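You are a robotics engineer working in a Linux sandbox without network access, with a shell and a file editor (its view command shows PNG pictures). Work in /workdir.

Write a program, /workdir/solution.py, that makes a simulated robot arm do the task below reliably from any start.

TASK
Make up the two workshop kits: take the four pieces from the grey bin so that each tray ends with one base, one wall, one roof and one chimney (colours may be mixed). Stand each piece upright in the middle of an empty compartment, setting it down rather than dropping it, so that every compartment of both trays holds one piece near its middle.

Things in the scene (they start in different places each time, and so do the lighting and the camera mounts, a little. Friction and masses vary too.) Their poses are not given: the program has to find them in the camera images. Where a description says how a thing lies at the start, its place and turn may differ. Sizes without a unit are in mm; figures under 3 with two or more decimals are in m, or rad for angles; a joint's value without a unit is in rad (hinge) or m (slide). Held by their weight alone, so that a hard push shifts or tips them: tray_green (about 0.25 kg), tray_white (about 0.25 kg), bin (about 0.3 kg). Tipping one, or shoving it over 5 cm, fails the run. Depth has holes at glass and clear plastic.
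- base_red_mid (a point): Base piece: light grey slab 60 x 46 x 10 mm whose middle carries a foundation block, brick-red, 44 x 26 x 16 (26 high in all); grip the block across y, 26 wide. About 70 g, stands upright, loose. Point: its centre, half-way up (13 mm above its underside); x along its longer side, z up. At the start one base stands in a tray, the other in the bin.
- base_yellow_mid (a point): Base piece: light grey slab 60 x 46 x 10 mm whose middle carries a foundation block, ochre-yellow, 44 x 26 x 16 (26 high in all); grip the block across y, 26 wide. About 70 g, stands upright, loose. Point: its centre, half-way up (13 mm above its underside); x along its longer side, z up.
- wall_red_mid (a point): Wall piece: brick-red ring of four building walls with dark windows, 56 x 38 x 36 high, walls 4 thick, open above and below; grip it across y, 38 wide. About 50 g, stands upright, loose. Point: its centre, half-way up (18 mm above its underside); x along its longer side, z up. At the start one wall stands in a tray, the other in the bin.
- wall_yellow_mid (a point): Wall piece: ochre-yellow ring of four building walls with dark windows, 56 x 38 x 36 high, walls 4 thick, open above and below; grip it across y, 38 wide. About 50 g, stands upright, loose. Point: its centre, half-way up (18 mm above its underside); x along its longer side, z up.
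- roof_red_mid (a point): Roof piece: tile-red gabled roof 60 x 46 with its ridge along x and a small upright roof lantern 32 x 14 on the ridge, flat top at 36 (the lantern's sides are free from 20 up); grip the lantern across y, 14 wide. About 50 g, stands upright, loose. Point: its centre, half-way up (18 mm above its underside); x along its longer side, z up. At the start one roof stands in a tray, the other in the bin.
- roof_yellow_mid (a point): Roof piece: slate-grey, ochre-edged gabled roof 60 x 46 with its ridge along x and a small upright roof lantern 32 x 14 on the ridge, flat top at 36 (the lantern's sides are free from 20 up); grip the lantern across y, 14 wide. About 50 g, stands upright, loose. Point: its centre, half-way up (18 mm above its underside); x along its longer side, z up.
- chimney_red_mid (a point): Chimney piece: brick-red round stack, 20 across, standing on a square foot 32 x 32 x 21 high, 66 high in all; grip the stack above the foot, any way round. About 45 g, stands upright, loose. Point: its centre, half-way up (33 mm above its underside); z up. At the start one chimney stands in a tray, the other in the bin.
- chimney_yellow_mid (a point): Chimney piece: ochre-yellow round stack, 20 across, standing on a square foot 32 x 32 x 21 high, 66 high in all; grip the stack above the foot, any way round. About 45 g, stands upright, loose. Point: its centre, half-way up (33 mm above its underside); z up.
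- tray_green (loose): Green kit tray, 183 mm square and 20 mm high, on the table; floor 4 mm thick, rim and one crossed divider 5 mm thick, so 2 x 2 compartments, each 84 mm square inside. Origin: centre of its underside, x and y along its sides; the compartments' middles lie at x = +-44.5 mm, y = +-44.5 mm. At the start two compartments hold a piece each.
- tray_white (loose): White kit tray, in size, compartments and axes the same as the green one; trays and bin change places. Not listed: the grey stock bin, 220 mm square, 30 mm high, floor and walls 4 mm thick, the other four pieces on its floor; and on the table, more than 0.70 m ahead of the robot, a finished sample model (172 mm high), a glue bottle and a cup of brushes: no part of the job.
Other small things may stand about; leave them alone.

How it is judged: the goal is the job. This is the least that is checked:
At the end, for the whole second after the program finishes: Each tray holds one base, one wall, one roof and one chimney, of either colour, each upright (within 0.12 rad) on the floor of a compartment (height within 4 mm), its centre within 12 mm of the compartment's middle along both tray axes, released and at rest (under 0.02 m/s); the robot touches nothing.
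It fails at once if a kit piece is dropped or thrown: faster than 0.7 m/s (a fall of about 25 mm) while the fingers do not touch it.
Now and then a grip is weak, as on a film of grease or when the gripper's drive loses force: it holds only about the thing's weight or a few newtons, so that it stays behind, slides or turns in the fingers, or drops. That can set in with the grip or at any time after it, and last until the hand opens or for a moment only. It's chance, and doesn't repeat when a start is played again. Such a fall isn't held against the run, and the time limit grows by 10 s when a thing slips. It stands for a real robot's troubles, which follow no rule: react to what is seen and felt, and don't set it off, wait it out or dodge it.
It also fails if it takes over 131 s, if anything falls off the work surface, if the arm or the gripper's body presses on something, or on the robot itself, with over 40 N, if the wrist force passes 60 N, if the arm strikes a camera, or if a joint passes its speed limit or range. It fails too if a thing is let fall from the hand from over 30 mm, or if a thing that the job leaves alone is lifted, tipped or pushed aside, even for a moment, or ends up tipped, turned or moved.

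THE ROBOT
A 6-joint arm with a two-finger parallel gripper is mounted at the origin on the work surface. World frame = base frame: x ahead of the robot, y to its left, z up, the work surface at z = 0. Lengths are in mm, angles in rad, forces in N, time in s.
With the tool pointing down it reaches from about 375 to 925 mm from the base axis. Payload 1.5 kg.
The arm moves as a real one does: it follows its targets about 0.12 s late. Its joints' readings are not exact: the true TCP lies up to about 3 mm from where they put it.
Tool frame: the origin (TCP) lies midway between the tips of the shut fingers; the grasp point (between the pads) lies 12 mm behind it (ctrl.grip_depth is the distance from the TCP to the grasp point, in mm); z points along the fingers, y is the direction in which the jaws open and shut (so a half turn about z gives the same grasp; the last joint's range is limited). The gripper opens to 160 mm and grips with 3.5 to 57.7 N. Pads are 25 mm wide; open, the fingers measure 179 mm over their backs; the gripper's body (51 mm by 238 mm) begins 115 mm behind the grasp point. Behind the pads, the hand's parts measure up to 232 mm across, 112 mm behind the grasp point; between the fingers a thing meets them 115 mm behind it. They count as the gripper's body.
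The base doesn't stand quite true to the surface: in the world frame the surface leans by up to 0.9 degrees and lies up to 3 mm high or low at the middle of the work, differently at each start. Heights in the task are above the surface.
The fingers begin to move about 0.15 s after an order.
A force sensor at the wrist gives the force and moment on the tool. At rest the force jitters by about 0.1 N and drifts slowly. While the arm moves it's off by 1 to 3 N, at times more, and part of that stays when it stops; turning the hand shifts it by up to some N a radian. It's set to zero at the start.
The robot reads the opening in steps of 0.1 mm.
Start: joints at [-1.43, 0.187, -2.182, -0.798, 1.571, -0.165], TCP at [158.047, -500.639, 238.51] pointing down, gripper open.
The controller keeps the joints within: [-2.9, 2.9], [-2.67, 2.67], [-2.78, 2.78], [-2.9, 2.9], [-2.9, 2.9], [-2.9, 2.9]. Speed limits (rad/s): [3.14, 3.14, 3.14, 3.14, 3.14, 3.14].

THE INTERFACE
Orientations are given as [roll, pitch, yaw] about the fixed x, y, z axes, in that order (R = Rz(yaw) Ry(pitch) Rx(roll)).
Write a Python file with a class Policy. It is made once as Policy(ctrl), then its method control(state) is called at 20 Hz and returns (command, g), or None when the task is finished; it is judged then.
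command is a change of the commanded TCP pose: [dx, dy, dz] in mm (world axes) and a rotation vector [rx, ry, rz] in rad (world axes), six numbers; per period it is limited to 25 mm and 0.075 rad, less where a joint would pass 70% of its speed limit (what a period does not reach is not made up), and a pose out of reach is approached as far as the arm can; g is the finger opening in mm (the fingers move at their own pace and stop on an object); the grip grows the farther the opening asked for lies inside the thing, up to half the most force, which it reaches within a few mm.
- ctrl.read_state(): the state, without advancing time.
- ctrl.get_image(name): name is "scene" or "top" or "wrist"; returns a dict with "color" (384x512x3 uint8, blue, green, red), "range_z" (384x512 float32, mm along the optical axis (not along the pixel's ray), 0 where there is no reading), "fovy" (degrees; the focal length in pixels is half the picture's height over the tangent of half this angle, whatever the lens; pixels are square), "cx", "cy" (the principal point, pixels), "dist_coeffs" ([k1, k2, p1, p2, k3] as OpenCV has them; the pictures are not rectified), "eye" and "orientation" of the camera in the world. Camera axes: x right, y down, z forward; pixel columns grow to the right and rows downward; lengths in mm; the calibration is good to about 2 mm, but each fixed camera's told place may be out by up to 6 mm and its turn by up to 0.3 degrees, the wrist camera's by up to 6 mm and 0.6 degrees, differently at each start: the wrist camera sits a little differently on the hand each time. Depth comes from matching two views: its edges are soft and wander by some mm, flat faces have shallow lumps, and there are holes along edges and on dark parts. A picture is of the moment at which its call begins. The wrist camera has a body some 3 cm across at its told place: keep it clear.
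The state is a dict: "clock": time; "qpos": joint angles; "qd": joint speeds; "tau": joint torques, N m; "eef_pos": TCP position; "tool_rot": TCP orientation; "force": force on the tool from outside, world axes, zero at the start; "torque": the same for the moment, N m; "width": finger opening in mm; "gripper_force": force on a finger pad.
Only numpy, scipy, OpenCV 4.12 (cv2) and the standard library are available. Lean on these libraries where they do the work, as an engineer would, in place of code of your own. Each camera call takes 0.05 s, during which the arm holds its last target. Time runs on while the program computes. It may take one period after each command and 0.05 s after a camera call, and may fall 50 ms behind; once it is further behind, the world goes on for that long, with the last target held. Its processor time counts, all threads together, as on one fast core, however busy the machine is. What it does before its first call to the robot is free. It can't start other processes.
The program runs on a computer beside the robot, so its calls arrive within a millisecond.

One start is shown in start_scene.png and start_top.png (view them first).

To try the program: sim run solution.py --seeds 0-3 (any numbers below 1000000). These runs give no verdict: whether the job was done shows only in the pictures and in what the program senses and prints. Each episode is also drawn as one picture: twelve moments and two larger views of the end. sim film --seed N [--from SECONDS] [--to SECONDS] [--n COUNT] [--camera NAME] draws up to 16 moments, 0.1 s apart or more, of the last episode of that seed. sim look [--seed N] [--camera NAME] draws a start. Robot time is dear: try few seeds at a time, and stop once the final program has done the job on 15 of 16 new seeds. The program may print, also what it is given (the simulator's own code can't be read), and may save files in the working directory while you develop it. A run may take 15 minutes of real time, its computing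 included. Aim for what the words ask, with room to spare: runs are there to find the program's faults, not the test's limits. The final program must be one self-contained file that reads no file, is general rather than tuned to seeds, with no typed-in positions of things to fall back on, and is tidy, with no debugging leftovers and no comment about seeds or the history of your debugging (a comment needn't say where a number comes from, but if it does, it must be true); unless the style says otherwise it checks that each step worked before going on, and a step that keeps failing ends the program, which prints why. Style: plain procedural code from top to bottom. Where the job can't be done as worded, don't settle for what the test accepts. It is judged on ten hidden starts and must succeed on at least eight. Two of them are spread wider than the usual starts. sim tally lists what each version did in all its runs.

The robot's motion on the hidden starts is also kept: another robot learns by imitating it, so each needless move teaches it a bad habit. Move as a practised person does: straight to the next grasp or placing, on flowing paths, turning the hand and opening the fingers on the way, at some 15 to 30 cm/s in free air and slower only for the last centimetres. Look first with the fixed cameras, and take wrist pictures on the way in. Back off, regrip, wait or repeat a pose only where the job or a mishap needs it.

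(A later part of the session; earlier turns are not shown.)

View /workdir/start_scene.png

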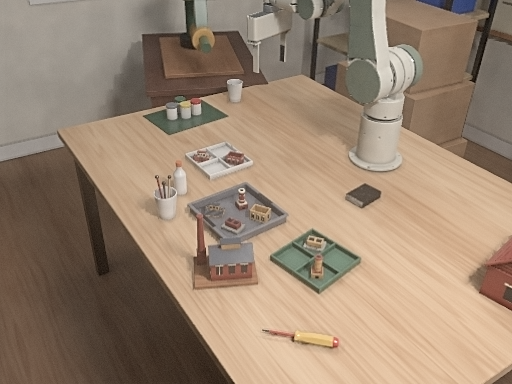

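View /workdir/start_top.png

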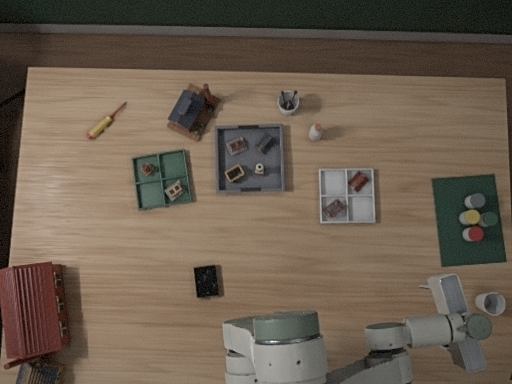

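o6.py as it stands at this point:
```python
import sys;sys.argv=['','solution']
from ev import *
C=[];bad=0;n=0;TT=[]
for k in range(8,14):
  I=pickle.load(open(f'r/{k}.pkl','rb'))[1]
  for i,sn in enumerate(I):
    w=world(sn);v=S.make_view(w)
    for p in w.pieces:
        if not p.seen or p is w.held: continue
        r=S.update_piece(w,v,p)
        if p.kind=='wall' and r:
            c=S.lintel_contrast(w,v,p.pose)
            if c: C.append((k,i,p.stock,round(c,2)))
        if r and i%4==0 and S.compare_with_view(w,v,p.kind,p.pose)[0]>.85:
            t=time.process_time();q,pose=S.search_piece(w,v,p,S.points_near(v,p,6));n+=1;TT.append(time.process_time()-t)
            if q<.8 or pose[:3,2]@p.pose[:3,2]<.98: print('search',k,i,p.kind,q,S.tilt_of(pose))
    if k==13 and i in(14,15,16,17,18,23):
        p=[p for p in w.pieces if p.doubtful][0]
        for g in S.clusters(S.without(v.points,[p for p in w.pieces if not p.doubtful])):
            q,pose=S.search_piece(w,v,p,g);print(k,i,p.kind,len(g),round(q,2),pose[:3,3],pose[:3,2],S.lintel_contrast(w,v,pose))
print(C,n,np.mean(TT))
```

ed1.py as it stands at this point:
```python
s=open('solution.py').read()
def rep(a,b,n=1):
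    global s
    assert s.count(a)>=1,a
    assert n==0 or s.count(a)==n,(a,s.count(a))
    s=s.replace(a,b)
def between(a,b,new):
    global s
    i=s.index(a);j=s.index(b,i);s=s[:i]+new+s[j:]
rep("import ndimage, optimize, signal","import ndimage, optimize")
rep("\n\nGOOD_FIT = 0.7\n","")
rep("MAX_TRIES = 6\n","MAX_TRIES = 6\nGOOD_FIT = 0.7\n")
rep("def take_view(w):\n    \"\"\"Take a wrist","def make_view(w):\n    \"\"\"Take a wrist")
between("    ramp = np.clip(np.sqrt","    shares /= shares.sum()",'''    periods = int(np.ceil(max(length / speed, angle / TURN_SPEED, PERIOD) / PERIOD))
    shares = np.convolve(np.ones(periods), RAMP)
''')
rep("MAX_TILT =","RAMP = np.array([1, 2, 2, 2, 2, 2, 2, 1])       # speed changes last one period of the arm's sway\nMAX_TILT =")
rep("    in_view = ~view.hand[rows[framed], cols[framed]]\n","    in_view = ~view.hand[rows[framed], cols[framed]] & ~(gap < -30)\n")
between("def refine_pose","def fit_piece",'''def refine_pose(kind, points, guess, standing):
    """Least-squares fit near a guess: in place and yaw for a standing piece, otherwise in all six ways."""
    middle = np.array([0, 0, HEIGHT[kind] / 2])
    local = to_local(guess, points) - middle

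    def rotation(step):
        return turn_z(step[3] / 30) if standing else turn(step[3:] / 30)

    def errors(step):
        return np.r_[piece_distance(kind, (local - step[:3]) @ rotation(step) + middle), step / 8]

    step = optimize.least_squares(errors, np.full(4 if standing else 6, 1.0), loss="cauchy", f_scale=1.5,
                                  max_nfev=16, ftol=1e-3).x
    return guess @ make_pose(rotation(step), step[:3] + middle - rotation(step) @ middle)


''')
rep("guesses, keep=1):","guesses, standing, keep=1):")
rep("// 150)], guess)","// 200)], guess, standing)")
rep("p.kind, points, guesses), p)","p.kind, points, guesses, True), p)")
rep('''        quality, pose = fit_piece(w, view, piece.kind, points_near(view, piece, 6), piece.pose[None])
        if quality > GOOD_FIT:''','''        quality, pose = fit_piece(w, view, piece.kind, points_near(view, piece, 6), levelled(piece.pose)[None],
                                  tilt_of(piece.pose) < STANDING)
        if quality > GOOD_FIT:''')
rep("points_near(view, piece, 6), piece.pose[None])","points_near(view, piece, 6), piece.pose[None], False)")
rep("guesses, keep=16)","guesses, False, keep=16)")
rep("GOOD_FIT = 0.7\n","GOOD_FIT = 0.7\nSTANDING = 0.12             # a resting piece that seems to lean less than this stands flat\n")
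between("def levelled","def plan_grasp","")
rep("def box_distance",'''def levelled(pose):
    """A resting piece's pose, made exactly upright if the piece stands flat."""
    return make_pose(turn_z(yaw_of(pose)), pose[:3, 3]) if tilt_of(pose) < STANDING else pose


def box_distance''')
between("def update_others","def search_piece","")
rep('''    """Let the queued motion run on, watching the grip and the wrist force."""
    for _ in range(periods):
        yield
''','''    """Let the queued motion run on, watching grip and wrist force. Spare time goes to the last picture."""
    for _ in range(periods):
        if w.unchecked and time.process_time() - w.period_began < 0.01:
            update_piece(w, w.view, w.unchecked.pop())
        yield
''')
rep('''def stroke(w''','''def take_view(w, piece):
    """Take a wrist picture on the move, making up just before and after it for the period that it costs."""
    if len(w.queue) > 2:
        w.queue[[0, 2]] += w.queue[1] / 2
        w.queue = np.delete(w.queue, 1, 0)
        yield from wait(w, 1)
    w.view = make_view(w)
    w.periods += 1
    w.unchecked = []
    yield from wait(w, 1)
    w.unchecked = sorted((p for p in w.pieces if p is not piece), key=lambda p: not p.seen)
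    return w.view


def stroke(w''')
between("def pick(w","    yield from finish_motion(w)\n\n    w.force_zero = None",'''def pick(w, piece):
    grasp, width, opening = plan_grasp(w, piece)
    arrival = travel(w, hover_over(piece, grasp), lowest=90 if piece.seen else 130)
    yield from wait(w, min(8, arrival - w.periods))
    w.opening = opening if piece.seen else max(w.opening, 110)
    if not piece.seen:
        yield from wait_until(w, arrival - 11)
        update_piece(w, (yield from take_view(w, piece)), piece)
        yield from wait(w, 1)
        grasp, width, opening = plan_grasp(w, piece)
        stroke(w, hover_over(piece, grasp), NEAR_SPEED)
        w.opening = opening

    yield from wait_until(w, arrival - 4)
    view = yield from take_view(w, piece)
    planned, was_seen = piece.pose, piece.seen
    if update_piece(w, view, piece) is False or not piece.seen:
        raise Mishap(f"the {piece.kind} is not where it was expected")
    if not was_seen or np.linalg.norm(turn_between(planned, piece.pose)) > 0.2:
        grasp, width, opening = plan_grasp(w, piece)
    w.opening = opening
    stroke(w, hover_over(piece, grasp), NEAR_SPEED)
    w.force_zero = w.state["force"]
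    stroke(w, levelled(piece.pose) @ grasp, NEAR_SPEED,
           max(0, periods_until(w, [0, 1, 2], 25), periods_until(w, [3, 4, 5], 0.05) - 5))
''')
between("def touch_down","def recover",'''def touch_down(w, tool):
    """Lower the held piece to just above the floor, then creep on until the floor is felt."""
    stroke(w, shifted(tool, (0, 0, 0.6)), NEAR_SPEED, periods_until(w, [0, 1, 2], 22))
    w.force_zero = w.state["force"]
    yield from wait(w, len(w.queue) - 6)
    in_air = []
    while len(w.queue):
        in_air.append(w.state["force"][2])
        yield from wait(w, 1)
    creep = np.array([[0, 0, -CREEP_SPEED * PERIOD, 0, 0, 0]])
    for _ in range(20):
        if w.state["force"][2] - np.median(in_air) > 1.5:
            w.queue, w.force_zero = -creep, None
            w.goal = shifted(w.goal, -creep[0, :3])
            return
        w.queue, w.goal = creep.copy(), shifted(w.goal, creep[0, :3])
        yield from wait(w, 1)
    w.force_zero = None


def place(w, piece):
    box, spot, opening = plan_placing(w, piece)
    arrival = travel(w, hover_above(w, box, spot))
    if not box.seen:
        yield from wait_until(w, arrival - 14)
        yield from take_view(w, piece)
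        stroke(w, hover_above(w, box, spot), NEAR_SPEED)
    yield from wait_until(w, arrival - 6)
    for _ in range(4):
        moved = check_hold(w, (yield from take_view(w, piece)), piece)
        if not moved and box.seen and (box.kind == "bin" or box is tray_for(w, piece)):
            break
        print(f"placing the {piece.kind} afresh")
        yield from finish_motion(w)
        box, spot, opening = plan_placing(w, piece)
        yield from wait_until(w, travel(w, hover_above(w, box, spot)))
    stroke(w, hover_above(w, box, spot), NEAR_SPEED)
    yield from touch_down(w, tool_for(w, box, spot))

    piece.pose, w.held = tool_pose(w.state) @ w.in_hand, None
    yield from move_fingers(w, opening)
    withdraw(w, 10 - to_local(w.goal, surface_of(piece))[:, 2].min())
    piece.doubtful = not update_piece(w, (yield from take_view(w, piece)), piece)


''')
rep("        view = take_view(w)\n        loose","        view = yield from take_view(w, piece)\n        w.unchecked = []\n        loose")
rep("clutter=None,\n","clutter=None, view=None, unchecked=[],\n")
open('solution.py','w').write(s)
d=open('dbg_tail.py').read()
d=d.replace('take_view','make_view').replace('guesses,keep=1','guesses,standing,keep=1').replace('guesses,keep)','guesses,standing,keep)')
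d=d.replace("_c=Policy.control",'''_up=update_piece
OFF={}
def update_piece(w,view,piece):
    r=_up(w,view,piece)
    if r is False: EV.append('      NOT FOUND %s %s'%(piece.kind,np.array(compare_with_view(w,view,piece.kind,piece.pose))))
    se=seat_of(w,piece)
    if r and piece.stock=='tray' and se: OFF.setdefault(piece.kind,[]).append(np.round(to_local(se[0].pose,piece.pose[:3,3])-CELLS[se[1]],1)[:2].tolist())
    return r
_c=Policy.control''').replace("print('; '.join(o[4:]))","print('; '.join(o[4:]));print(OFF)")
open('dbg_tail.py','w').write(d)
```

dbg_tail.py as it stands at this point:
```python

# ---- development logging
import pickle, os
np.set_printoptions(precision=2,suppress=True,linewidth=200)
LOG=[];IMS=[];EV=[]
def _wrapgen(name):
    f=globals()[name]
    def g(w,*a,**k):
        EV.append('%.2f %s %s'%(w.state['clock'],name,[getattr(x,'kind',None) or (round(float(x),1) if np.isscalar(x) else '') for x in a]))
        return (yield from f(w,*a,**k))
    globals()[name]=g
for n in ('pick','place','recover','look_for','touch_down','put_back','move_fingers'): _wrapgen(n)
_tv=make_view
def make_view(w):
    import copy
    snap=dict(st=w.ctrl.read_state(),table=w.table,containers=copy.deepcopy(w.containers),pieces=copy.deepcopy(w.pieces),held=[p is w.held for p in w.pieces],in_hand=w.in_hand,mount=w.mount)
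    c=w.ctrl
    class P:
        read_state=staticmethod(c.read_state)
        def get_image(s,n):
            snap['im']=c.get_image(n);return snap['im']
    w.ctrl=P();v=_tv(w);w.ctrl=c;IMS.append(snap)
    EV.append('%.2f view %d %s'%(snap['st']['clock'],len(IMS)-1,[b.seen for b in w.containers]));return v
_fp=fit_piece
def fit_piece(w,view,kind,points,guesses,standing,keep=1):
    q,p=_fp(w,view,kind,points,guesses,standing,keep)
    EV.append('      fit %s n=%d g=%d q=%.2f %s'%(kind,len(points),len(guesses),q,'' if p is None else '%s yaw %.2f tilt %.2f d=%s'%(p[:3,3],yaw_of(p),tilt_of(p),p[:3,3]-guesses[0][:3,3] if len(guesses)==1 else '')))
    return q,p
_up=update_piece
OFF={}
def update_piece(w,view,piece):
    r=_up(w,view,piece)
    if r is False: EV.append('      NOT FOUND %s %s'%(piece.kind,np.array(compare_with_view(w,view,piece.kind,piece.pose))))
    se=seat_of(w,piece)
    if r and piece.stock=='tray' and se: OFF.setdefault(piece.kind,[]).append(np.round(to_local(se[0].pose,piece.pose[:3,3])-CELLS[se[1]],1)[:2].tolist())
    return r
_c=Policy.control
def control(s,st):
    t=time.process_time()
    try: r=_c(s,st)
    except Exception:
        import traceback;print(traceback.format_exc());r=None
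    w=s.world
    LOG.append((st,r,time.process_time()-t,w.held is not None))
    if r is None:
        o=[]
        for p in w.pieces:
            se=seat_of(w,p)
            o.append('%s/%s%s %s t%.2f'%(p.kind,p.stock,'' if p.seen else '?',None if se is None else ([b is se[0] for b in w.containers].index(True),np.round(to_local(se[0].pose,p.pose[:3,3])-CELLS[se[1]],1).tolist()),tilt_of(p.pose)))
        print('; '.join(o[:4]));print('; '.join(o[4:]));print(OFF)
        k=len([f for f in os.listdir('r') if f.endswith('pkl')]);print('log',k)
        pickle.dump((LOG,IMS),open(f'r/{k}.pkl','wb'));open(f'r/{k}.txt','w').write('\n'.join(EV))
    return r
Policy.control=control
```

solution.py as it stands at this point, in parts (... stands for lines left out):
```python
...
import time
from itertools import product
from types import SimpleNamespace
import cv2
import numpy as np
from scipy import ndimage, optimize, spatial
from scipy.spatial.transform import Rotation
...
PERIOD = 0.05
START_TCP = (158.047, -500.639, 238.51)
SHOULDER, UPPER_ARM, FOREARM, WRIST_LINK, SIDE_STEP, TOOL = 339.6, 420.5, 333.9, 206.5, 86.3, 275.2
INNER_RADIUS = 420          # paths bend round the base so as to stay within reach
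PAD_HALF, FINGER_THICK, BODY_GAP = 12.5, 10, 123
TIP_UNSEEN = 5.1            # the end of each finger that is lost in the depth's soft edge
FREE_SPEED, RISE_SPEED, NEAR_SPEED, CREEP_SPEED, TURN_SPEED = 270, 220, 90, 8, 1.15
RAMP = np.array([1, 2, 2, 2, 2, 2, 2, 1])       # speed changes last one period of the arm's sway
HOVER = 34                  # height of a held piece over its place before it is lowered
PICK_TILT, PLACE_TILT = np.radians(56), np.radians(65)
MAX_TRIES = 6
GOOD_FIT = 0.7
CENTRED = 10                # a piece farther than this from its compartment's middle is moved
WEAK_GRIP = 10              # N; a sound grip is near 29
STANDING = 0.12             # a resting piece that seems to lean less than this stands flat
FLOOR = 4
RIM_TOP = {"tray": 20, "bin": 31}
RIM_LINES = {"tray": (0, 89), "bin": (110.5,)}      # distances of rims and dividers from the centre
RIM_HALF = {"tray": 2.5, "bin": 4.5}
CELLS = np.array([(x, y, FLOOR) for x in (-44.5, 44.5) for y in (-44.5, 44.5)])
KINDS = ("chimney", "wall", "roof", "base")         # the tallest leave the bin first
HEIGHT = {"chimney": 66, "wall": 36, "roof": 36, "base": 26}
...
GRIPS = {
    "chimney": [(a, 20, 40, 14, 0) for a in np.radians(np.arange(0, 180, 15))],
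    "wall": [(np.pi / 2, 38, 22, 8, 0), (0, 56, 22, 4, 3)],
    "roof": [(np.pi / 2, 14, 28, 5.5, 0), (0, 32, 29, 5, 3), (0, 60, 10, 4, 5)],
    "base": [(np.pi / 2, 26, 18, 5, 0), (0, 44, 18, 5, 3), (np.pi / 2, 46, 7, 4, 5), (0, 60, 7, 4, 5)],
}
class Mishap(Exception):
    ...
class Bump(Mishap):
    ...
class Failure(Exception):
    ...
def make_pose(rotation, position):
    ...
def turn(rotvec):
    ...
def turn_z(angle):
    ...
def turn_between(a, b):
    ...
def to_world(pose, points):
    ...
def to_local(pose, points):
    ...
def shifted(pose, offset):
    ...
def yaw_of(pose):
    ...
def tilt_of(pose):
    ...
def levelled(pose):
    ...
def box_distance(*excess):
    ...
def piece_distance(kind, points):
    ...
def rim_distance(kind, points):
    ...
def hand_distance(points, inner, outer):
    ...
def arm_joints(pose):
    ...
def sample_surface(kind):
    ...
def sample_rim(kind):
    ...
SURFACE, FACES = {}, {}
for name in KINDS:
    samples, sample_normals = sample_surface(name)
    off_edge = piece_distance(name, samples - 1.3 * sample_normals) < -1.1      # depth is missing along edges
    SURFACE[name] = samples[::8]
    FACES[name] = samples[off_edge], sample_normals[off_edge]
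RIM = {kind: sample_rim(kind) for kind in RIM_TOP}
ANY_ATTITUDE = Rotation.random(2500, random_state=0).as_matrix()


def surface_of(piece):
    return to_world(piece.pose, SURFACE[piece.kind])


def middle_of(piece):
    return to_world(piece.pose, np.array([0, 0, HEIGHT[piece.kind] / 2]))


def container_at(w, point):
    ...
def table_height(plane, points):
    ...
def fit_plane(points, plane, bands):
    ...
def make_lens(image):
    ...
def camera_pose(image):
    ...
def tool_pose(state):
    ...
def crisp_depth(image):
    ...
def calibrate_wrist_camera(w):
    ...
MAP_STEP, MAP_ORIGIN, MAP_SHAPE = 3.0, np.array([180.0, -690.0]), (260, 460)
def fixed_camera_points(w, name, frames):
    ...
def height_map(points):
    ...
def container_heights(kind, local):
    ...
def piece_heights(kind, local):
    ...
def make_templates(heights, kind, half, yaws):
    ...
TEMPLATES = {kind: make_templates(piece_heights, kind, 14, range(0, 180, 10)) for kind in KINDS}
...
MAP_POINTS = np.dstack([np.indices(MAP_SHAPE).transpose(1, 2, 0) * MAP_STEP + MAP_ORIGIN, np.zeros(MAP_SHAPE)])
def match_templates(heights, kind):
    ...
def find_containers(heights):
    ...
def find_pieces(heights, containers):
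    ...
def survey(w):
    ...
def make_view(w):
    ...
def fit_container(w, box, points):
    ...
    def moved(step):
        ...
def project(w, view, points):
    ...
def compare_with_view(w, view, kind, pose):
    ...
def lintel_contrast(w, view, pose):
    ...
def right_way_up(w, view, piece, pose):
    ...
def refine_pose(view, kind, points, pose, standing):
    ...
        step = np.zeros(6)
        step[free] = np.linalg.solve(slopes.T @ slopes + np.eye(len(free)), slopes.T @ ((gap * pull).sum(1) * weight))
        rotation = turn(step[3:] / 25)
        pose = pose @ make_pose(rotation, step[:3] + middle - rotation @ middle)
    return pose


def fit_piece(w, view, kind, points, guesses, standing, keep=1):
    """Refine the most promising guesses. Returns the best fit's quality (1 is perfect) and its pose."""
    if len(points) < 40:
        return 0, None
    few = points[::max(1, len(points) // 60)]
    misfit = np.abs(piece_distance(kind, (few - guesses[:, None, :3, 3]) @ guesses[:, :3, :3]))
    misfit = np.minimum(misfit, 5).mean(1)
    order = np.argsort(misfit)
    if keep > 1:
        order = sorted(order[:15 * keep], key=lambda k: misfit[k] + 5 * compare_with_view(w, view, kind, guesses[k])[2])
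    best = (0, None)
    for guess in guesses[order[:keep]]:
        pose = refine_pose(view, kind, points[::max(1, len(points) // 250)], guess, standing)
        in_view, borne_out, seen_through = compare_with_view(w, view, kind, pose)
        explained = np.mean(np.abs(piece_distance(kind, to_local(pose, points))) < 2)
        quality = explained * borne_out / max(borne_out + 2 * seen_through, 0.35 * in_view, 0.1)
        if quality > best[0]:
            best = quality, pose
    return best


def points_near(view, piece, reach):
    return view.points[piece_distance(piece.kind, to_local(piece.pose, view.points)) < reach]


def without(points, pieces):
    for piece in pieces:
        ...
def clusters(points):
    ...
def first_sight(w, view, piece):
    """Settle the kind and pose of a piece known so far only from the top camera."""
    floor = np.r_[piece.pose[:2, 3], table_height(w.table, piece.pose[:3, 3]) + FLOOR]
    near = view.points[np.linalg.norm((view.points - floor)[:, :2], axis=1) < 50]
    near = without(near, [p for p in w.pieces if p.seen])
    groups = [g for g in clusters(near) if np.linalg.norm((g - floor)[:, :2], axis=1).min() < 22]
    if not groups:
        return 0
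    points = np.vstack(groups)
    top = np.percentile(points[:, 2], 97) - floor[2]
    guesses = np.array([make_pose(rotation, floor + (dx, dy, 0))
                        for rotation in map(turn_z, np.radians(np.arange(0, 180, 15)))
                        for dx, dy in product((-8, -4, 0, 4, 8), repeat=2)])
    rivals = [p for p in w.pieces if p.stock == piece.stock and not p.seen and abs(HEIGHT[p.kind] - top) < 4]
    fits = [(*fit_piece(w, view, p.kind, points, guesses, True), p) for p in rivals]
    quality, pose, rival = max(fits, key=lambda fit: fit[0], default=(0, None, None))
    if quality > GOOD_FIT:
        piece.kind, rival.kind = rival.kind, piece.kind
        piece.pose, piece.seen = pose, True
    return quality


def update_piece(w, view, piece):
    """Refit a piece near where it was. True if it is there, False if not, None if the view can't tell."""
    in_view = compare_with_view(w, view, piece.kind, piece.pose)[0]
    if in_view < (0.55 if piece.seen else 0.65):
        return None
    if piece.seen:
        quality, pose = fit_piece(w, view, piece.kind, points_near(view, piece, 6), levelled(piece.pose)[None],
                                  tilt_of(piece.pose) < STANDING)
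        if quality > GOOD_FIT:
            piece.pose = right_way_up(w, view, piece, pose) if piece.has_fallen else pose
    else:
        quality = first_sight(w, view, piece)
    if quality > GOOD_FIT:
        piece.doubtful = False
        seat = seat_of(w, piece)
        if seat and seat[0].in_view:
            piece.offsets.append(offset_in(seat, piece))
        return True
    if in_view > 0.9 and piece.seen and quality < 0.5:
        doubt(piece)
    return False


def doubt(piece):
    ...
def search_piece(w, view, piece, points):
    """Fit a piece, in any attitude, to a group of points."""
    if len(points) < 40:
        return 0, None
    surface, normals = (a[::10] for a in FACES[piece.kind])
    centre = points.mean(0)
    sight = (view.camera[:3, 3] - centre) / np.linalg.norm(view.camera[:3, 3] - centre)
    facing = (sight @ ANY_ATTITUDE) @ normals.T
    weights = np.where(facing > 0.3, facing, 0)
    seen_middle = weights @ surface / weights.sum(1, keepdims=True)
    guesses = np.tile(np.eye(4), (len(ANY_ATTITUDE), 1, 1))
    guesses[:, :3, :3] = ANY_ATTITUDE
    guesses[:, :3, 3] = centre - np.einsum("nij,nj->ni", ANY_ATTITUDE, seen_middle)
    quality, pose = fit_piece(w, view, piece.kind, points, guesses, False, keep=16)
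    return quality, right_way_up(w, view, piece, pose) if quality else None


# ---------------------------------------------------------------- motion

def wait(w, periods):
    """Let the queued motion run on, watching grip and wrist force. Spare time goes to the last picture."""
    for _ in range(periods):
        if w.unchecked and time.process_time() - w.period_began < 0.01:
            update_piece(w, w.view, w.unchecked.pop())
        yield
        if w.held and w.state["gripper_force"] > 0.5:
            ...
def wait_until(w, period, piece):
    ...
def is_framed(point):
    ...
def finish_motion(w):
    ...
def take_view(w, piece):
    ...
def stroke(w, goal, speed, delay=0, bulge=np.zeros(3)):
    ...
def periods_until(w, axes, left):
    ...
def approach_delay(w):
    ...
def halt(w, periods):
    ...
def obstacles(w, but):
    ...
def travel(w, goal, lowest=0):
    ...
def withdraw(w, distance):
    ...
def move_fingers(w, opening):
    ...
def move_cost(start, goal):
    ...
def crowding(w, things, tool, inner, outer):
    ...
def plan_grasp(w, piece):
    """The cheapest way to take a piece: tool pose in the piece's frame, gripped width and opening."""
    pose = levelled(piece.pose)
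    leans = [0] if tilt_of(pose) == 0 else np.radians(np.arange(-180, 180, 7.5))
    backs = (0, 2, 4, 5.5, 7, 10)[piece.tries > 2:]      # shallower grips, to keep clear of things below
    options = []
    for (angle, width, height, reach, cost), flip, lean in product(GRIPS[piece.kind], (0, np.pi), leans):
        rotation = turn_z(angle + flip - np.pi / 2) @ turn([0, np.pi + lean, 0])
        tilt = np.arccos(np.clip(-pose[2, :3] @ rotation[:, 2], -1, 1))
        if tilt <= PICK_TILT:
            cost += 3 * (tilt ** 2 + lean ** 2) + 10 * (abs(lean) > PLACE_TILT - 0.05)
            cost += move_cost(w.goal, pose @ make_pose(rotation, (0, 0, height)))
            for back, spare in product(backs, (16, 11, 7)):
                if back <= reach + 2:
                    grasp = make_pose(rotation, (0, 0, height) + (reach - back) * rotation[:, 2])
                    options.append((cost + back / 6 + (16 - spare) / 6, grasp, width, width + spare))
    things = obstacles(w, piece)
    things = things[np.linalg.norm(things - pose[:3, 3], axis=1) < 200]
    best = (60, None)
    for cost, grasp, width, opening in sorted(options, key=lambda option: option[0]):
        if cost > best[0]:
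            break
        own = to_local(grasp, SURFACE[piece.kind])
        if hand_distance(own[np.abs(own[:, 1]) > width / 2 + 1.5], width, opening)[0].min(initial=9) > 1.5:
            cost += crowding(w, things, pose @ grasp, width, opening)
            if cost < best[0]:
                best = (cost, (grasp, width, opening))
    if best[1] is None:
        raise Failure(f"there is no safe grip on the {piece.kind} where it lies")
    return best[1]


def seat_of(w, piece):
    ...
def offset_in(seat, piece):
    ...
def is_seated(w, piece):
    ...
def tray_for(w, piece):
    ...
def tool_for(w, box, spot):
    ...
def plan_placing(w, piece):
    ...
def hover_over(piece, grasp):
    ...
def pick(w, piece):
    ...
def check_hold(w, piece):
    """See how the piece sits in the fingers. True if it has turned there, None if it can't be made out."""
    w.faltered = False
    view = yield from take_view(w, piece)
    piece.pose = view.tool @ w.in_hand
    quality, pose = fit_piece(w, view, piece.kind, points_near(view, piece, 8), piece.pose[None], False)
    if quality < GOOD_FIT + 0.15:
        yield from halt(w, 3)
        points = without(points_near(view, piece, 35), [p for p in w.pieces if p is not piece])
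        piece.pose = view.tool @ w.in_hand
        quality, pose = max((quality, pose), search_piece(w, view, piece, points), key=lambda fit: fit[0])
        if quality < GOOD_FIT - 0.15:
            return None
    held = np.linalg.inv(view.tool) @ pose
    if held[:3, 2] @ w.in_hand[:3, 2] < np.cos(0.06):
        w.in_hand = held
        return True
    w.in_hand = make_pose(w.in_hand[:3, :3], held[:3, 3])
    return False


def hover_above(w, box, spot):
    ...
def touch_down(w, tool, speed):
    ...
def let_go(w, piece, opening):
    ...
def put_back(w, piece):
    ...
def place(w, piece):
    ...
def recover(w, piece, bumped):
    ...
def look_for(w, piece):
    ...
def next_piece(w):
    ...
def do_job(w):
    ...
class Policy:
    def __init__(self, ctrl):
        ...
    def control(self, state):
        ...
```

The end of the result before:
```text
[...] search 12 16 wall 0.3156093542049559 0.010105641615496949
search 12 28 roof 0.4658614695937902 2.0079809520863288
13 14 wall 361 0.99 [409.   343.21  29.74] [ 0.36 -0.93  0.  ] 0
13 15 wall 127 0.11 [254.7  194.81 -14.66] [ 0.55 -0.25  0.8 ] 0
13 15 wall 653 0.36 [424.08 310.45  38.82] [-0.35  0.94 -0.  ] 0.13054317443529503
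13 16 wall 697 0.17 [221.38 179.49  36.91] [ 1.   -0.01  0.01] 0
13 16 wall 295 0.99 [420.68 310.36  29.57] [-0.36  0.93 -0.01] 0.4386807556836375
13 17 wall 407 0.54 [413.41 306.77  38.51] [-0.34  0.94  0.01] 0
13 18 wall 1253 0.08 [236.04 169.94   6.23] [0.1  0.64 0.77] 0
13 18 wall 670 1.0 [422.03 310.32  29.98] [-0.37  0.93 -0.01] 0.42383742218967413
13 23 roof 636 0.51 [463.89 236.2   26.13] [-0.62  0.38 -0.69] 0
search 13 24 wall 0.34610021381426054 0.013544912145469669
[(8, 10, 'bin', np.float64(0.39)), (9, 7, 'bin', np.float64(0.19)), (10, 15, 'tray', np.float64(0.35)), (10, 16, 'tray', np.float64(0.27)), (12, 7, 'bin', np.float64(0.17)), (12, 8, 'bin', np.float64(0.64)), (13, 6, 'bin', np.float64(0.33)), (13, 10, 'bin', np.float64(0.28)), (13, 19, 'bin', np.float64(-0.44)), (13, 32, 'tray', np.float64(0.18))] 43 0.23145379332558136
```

```bash
cd /workdir; cat edh.py - > ed7.py <<'E'
between("ANY_ATTITUDE =","\n\n\ndef surface_of",'''LEANS = [(0, 0), (180, 0), *product((22.5, 157.5), range(0, 180, 45)),
         *product(np.arange(45, 136, 22.5), np.arange(0, 180, 22.5))]
ANY_ATTITUDE = Rotation.from_euler(
    "ZYZ", [(yaw, *lean) for lean in LEANS for yaw in range(0, 360, 10)], degrees=True).as_matrix()''')
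between("def fit_piece","def points_near",'''def misfits(kind, points, guesses):
    """A quick measure of how badly each guessed pose fits the points."""
    few = points[::max(1, len(points) // 60)]
    distances = piece_distance(kind, (few - guesses[:, None, :3, 3]) @ guesses[:, :3, :3])
    return np.minimum(np.abs(distances), 5).mean(1)


def fit_piece(w, view, kind, points, guess, standing):
    """Refine a guessed pose. Returns the fit's quality (1 is perfect) and the pose."""
    if len(points) < 40:
        return 0, guess
    pose = refine_pose(view, kind, points[::max(1, len(points) // 250)], guess, standing)
    in_view, borne_out, seen_through = compare_with_view(w, view, kind, pose)
    explained = np.mean(np.abs(piece_distance(kind, to_local(pose, points))) < 2)
    return explained * borne_out / max(borne_out + 2 * seen_through, 0.35 * in_view, 0.1), pose


''')
rep("p.kind, points, guesses, True), p) for p in rivals]","p.kind, points, guesses[misfits(p.kind, points, guesses).argmin()], True), p)\n            for p in rivals]")
rep("levelled(piece.pose)[None]","levelled(piece.pose)");rep("piece.pose[None]","piece.pose")
rep("        return 0, None\n    surface,","        return 0, piece.pose\n    surface,")
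between("    quality, pose = fit_piece(w, view, piece.kind, points, guesses, False","\n\n# ---------------------------------------------------------------- motion",'''    ranks = misfits(piece.kind, points, guesses).reshape(len(LEANS), -1).argsort(1)
    fits = []
    for turned, rank in zip(guesses.reshape(len(LEANS), -1, 4, 4), ranks):
        guess = min(turned[rank[:4]], key=lambda g: compare_with_view(w, view, piece.kind, g)[2])
        fits.append(fit_piece(w, view, piece.kind, points[::2], guess, False))
    fits.sort(key=lambda fit: -fit[0])
    quality, pose = max((fit_piece(w, view, piece.kind, points, guess, False) for _, guess in fits[:6]),
                        key=lambda fit: fit[0])
    return quality, right_way_up(w, view, piece, pose)
''')
open('solution.py','w').write(s)
d=open('dbg_tail.py').read()
i=d.index('_fp=fit_piece');j=d.index('_up=update_piece')
d=d[:i]+'''_fp=fit_piece;_sp=search_piece;QUIET=[]
def fit_piece(w,view,kind,points,guess,standing):
    q,p=_fp(w,view,kind,points,guess,standing)
    if not QUIET: EV.append('      fit %s n=%d q=%.2f %s yaw %.2f tilt %.2f d=%s'%(kind,len(points),q,p[:3,3],yaw_of(p),tilt_of(p),p[:3,3]-guess[:3,3]))
    return q,p
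def search_piece(w,view,piece,points):
    QUIET.append(1);q,p=_sp(w,view,piece,points);QUIET.clear()
    EV.append('      SEARCH %s n=%d q=%.2f %s up %s tilt %.2f'%(piece.kind,len(points),q,p[:3,3],p[:3,2],tilt_of(p)));return q,p
'''+d[j:]
d=d.replace(";print(OFF)","")
open('dbg_tail.py','w').write(d)
E
python3 ed7.py; OMP_NUM_THREADS=1 python3 o6.py
```

```text
13 14 wall 361 0.99 [408.14 342.69  29.82] [ 0.36 -0.93  0.  ] 0
13 15 wall 127 0.37 [283.38 197.28 -19.33] [ 0.06 -0.25  0.97] 0
13 15 wall 653 1.0 [422.6  309.95  29.94] [-0.36  0.93 -0.01] 0.4097643097643097
13 16 wall 697 0.48 [235.17 198.25   2.82] [ 0.24 -0.97  0.02] 0.01868809568304983
13 16 wall 295 0.99 [422.84 309.93  29.43] [-0.29  0.96 -0.  ] 0.23070582946201107
13 17 wall 407 1.0 [422.19 309.36  29.8 ] [-0.37  0.93 -0.  ] 0.30578169131084904
13 18 wall 1253 0.49 [237.78 200.63   3.34] [ 0.13 -0.99  0.  ] 0.01738317757009344
13 18 wall 670 1.0 [421.82 310.33  29.96] [-0.36  0.93 -0.01] 0.426921666870341
13 23 roof 636 0.99 [452.07 244.95  13.55] [ 0.01 -0.49  0.87] 0
[(8, 10, 'bin', np.float64(0.39)), (9, 7, 'bin', np.float64(0.19)), (10, 15, 'tray', np.float64(0.35)), (10, 16, 'tray', np.float64(0.27)), (12, 7, 'bin', np.float64(0.17)), (12, 8, 'bin', np.float64(0.64)), (13, 6, 'bin', np.float64(0.33)), (13, 10, 'bin', np.float64(0.28)), (13, 19, 'bin', np.float64(-0.44)), (13, 32, 'tray', np.float64(0.18))] 43 0.687641914116279
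```

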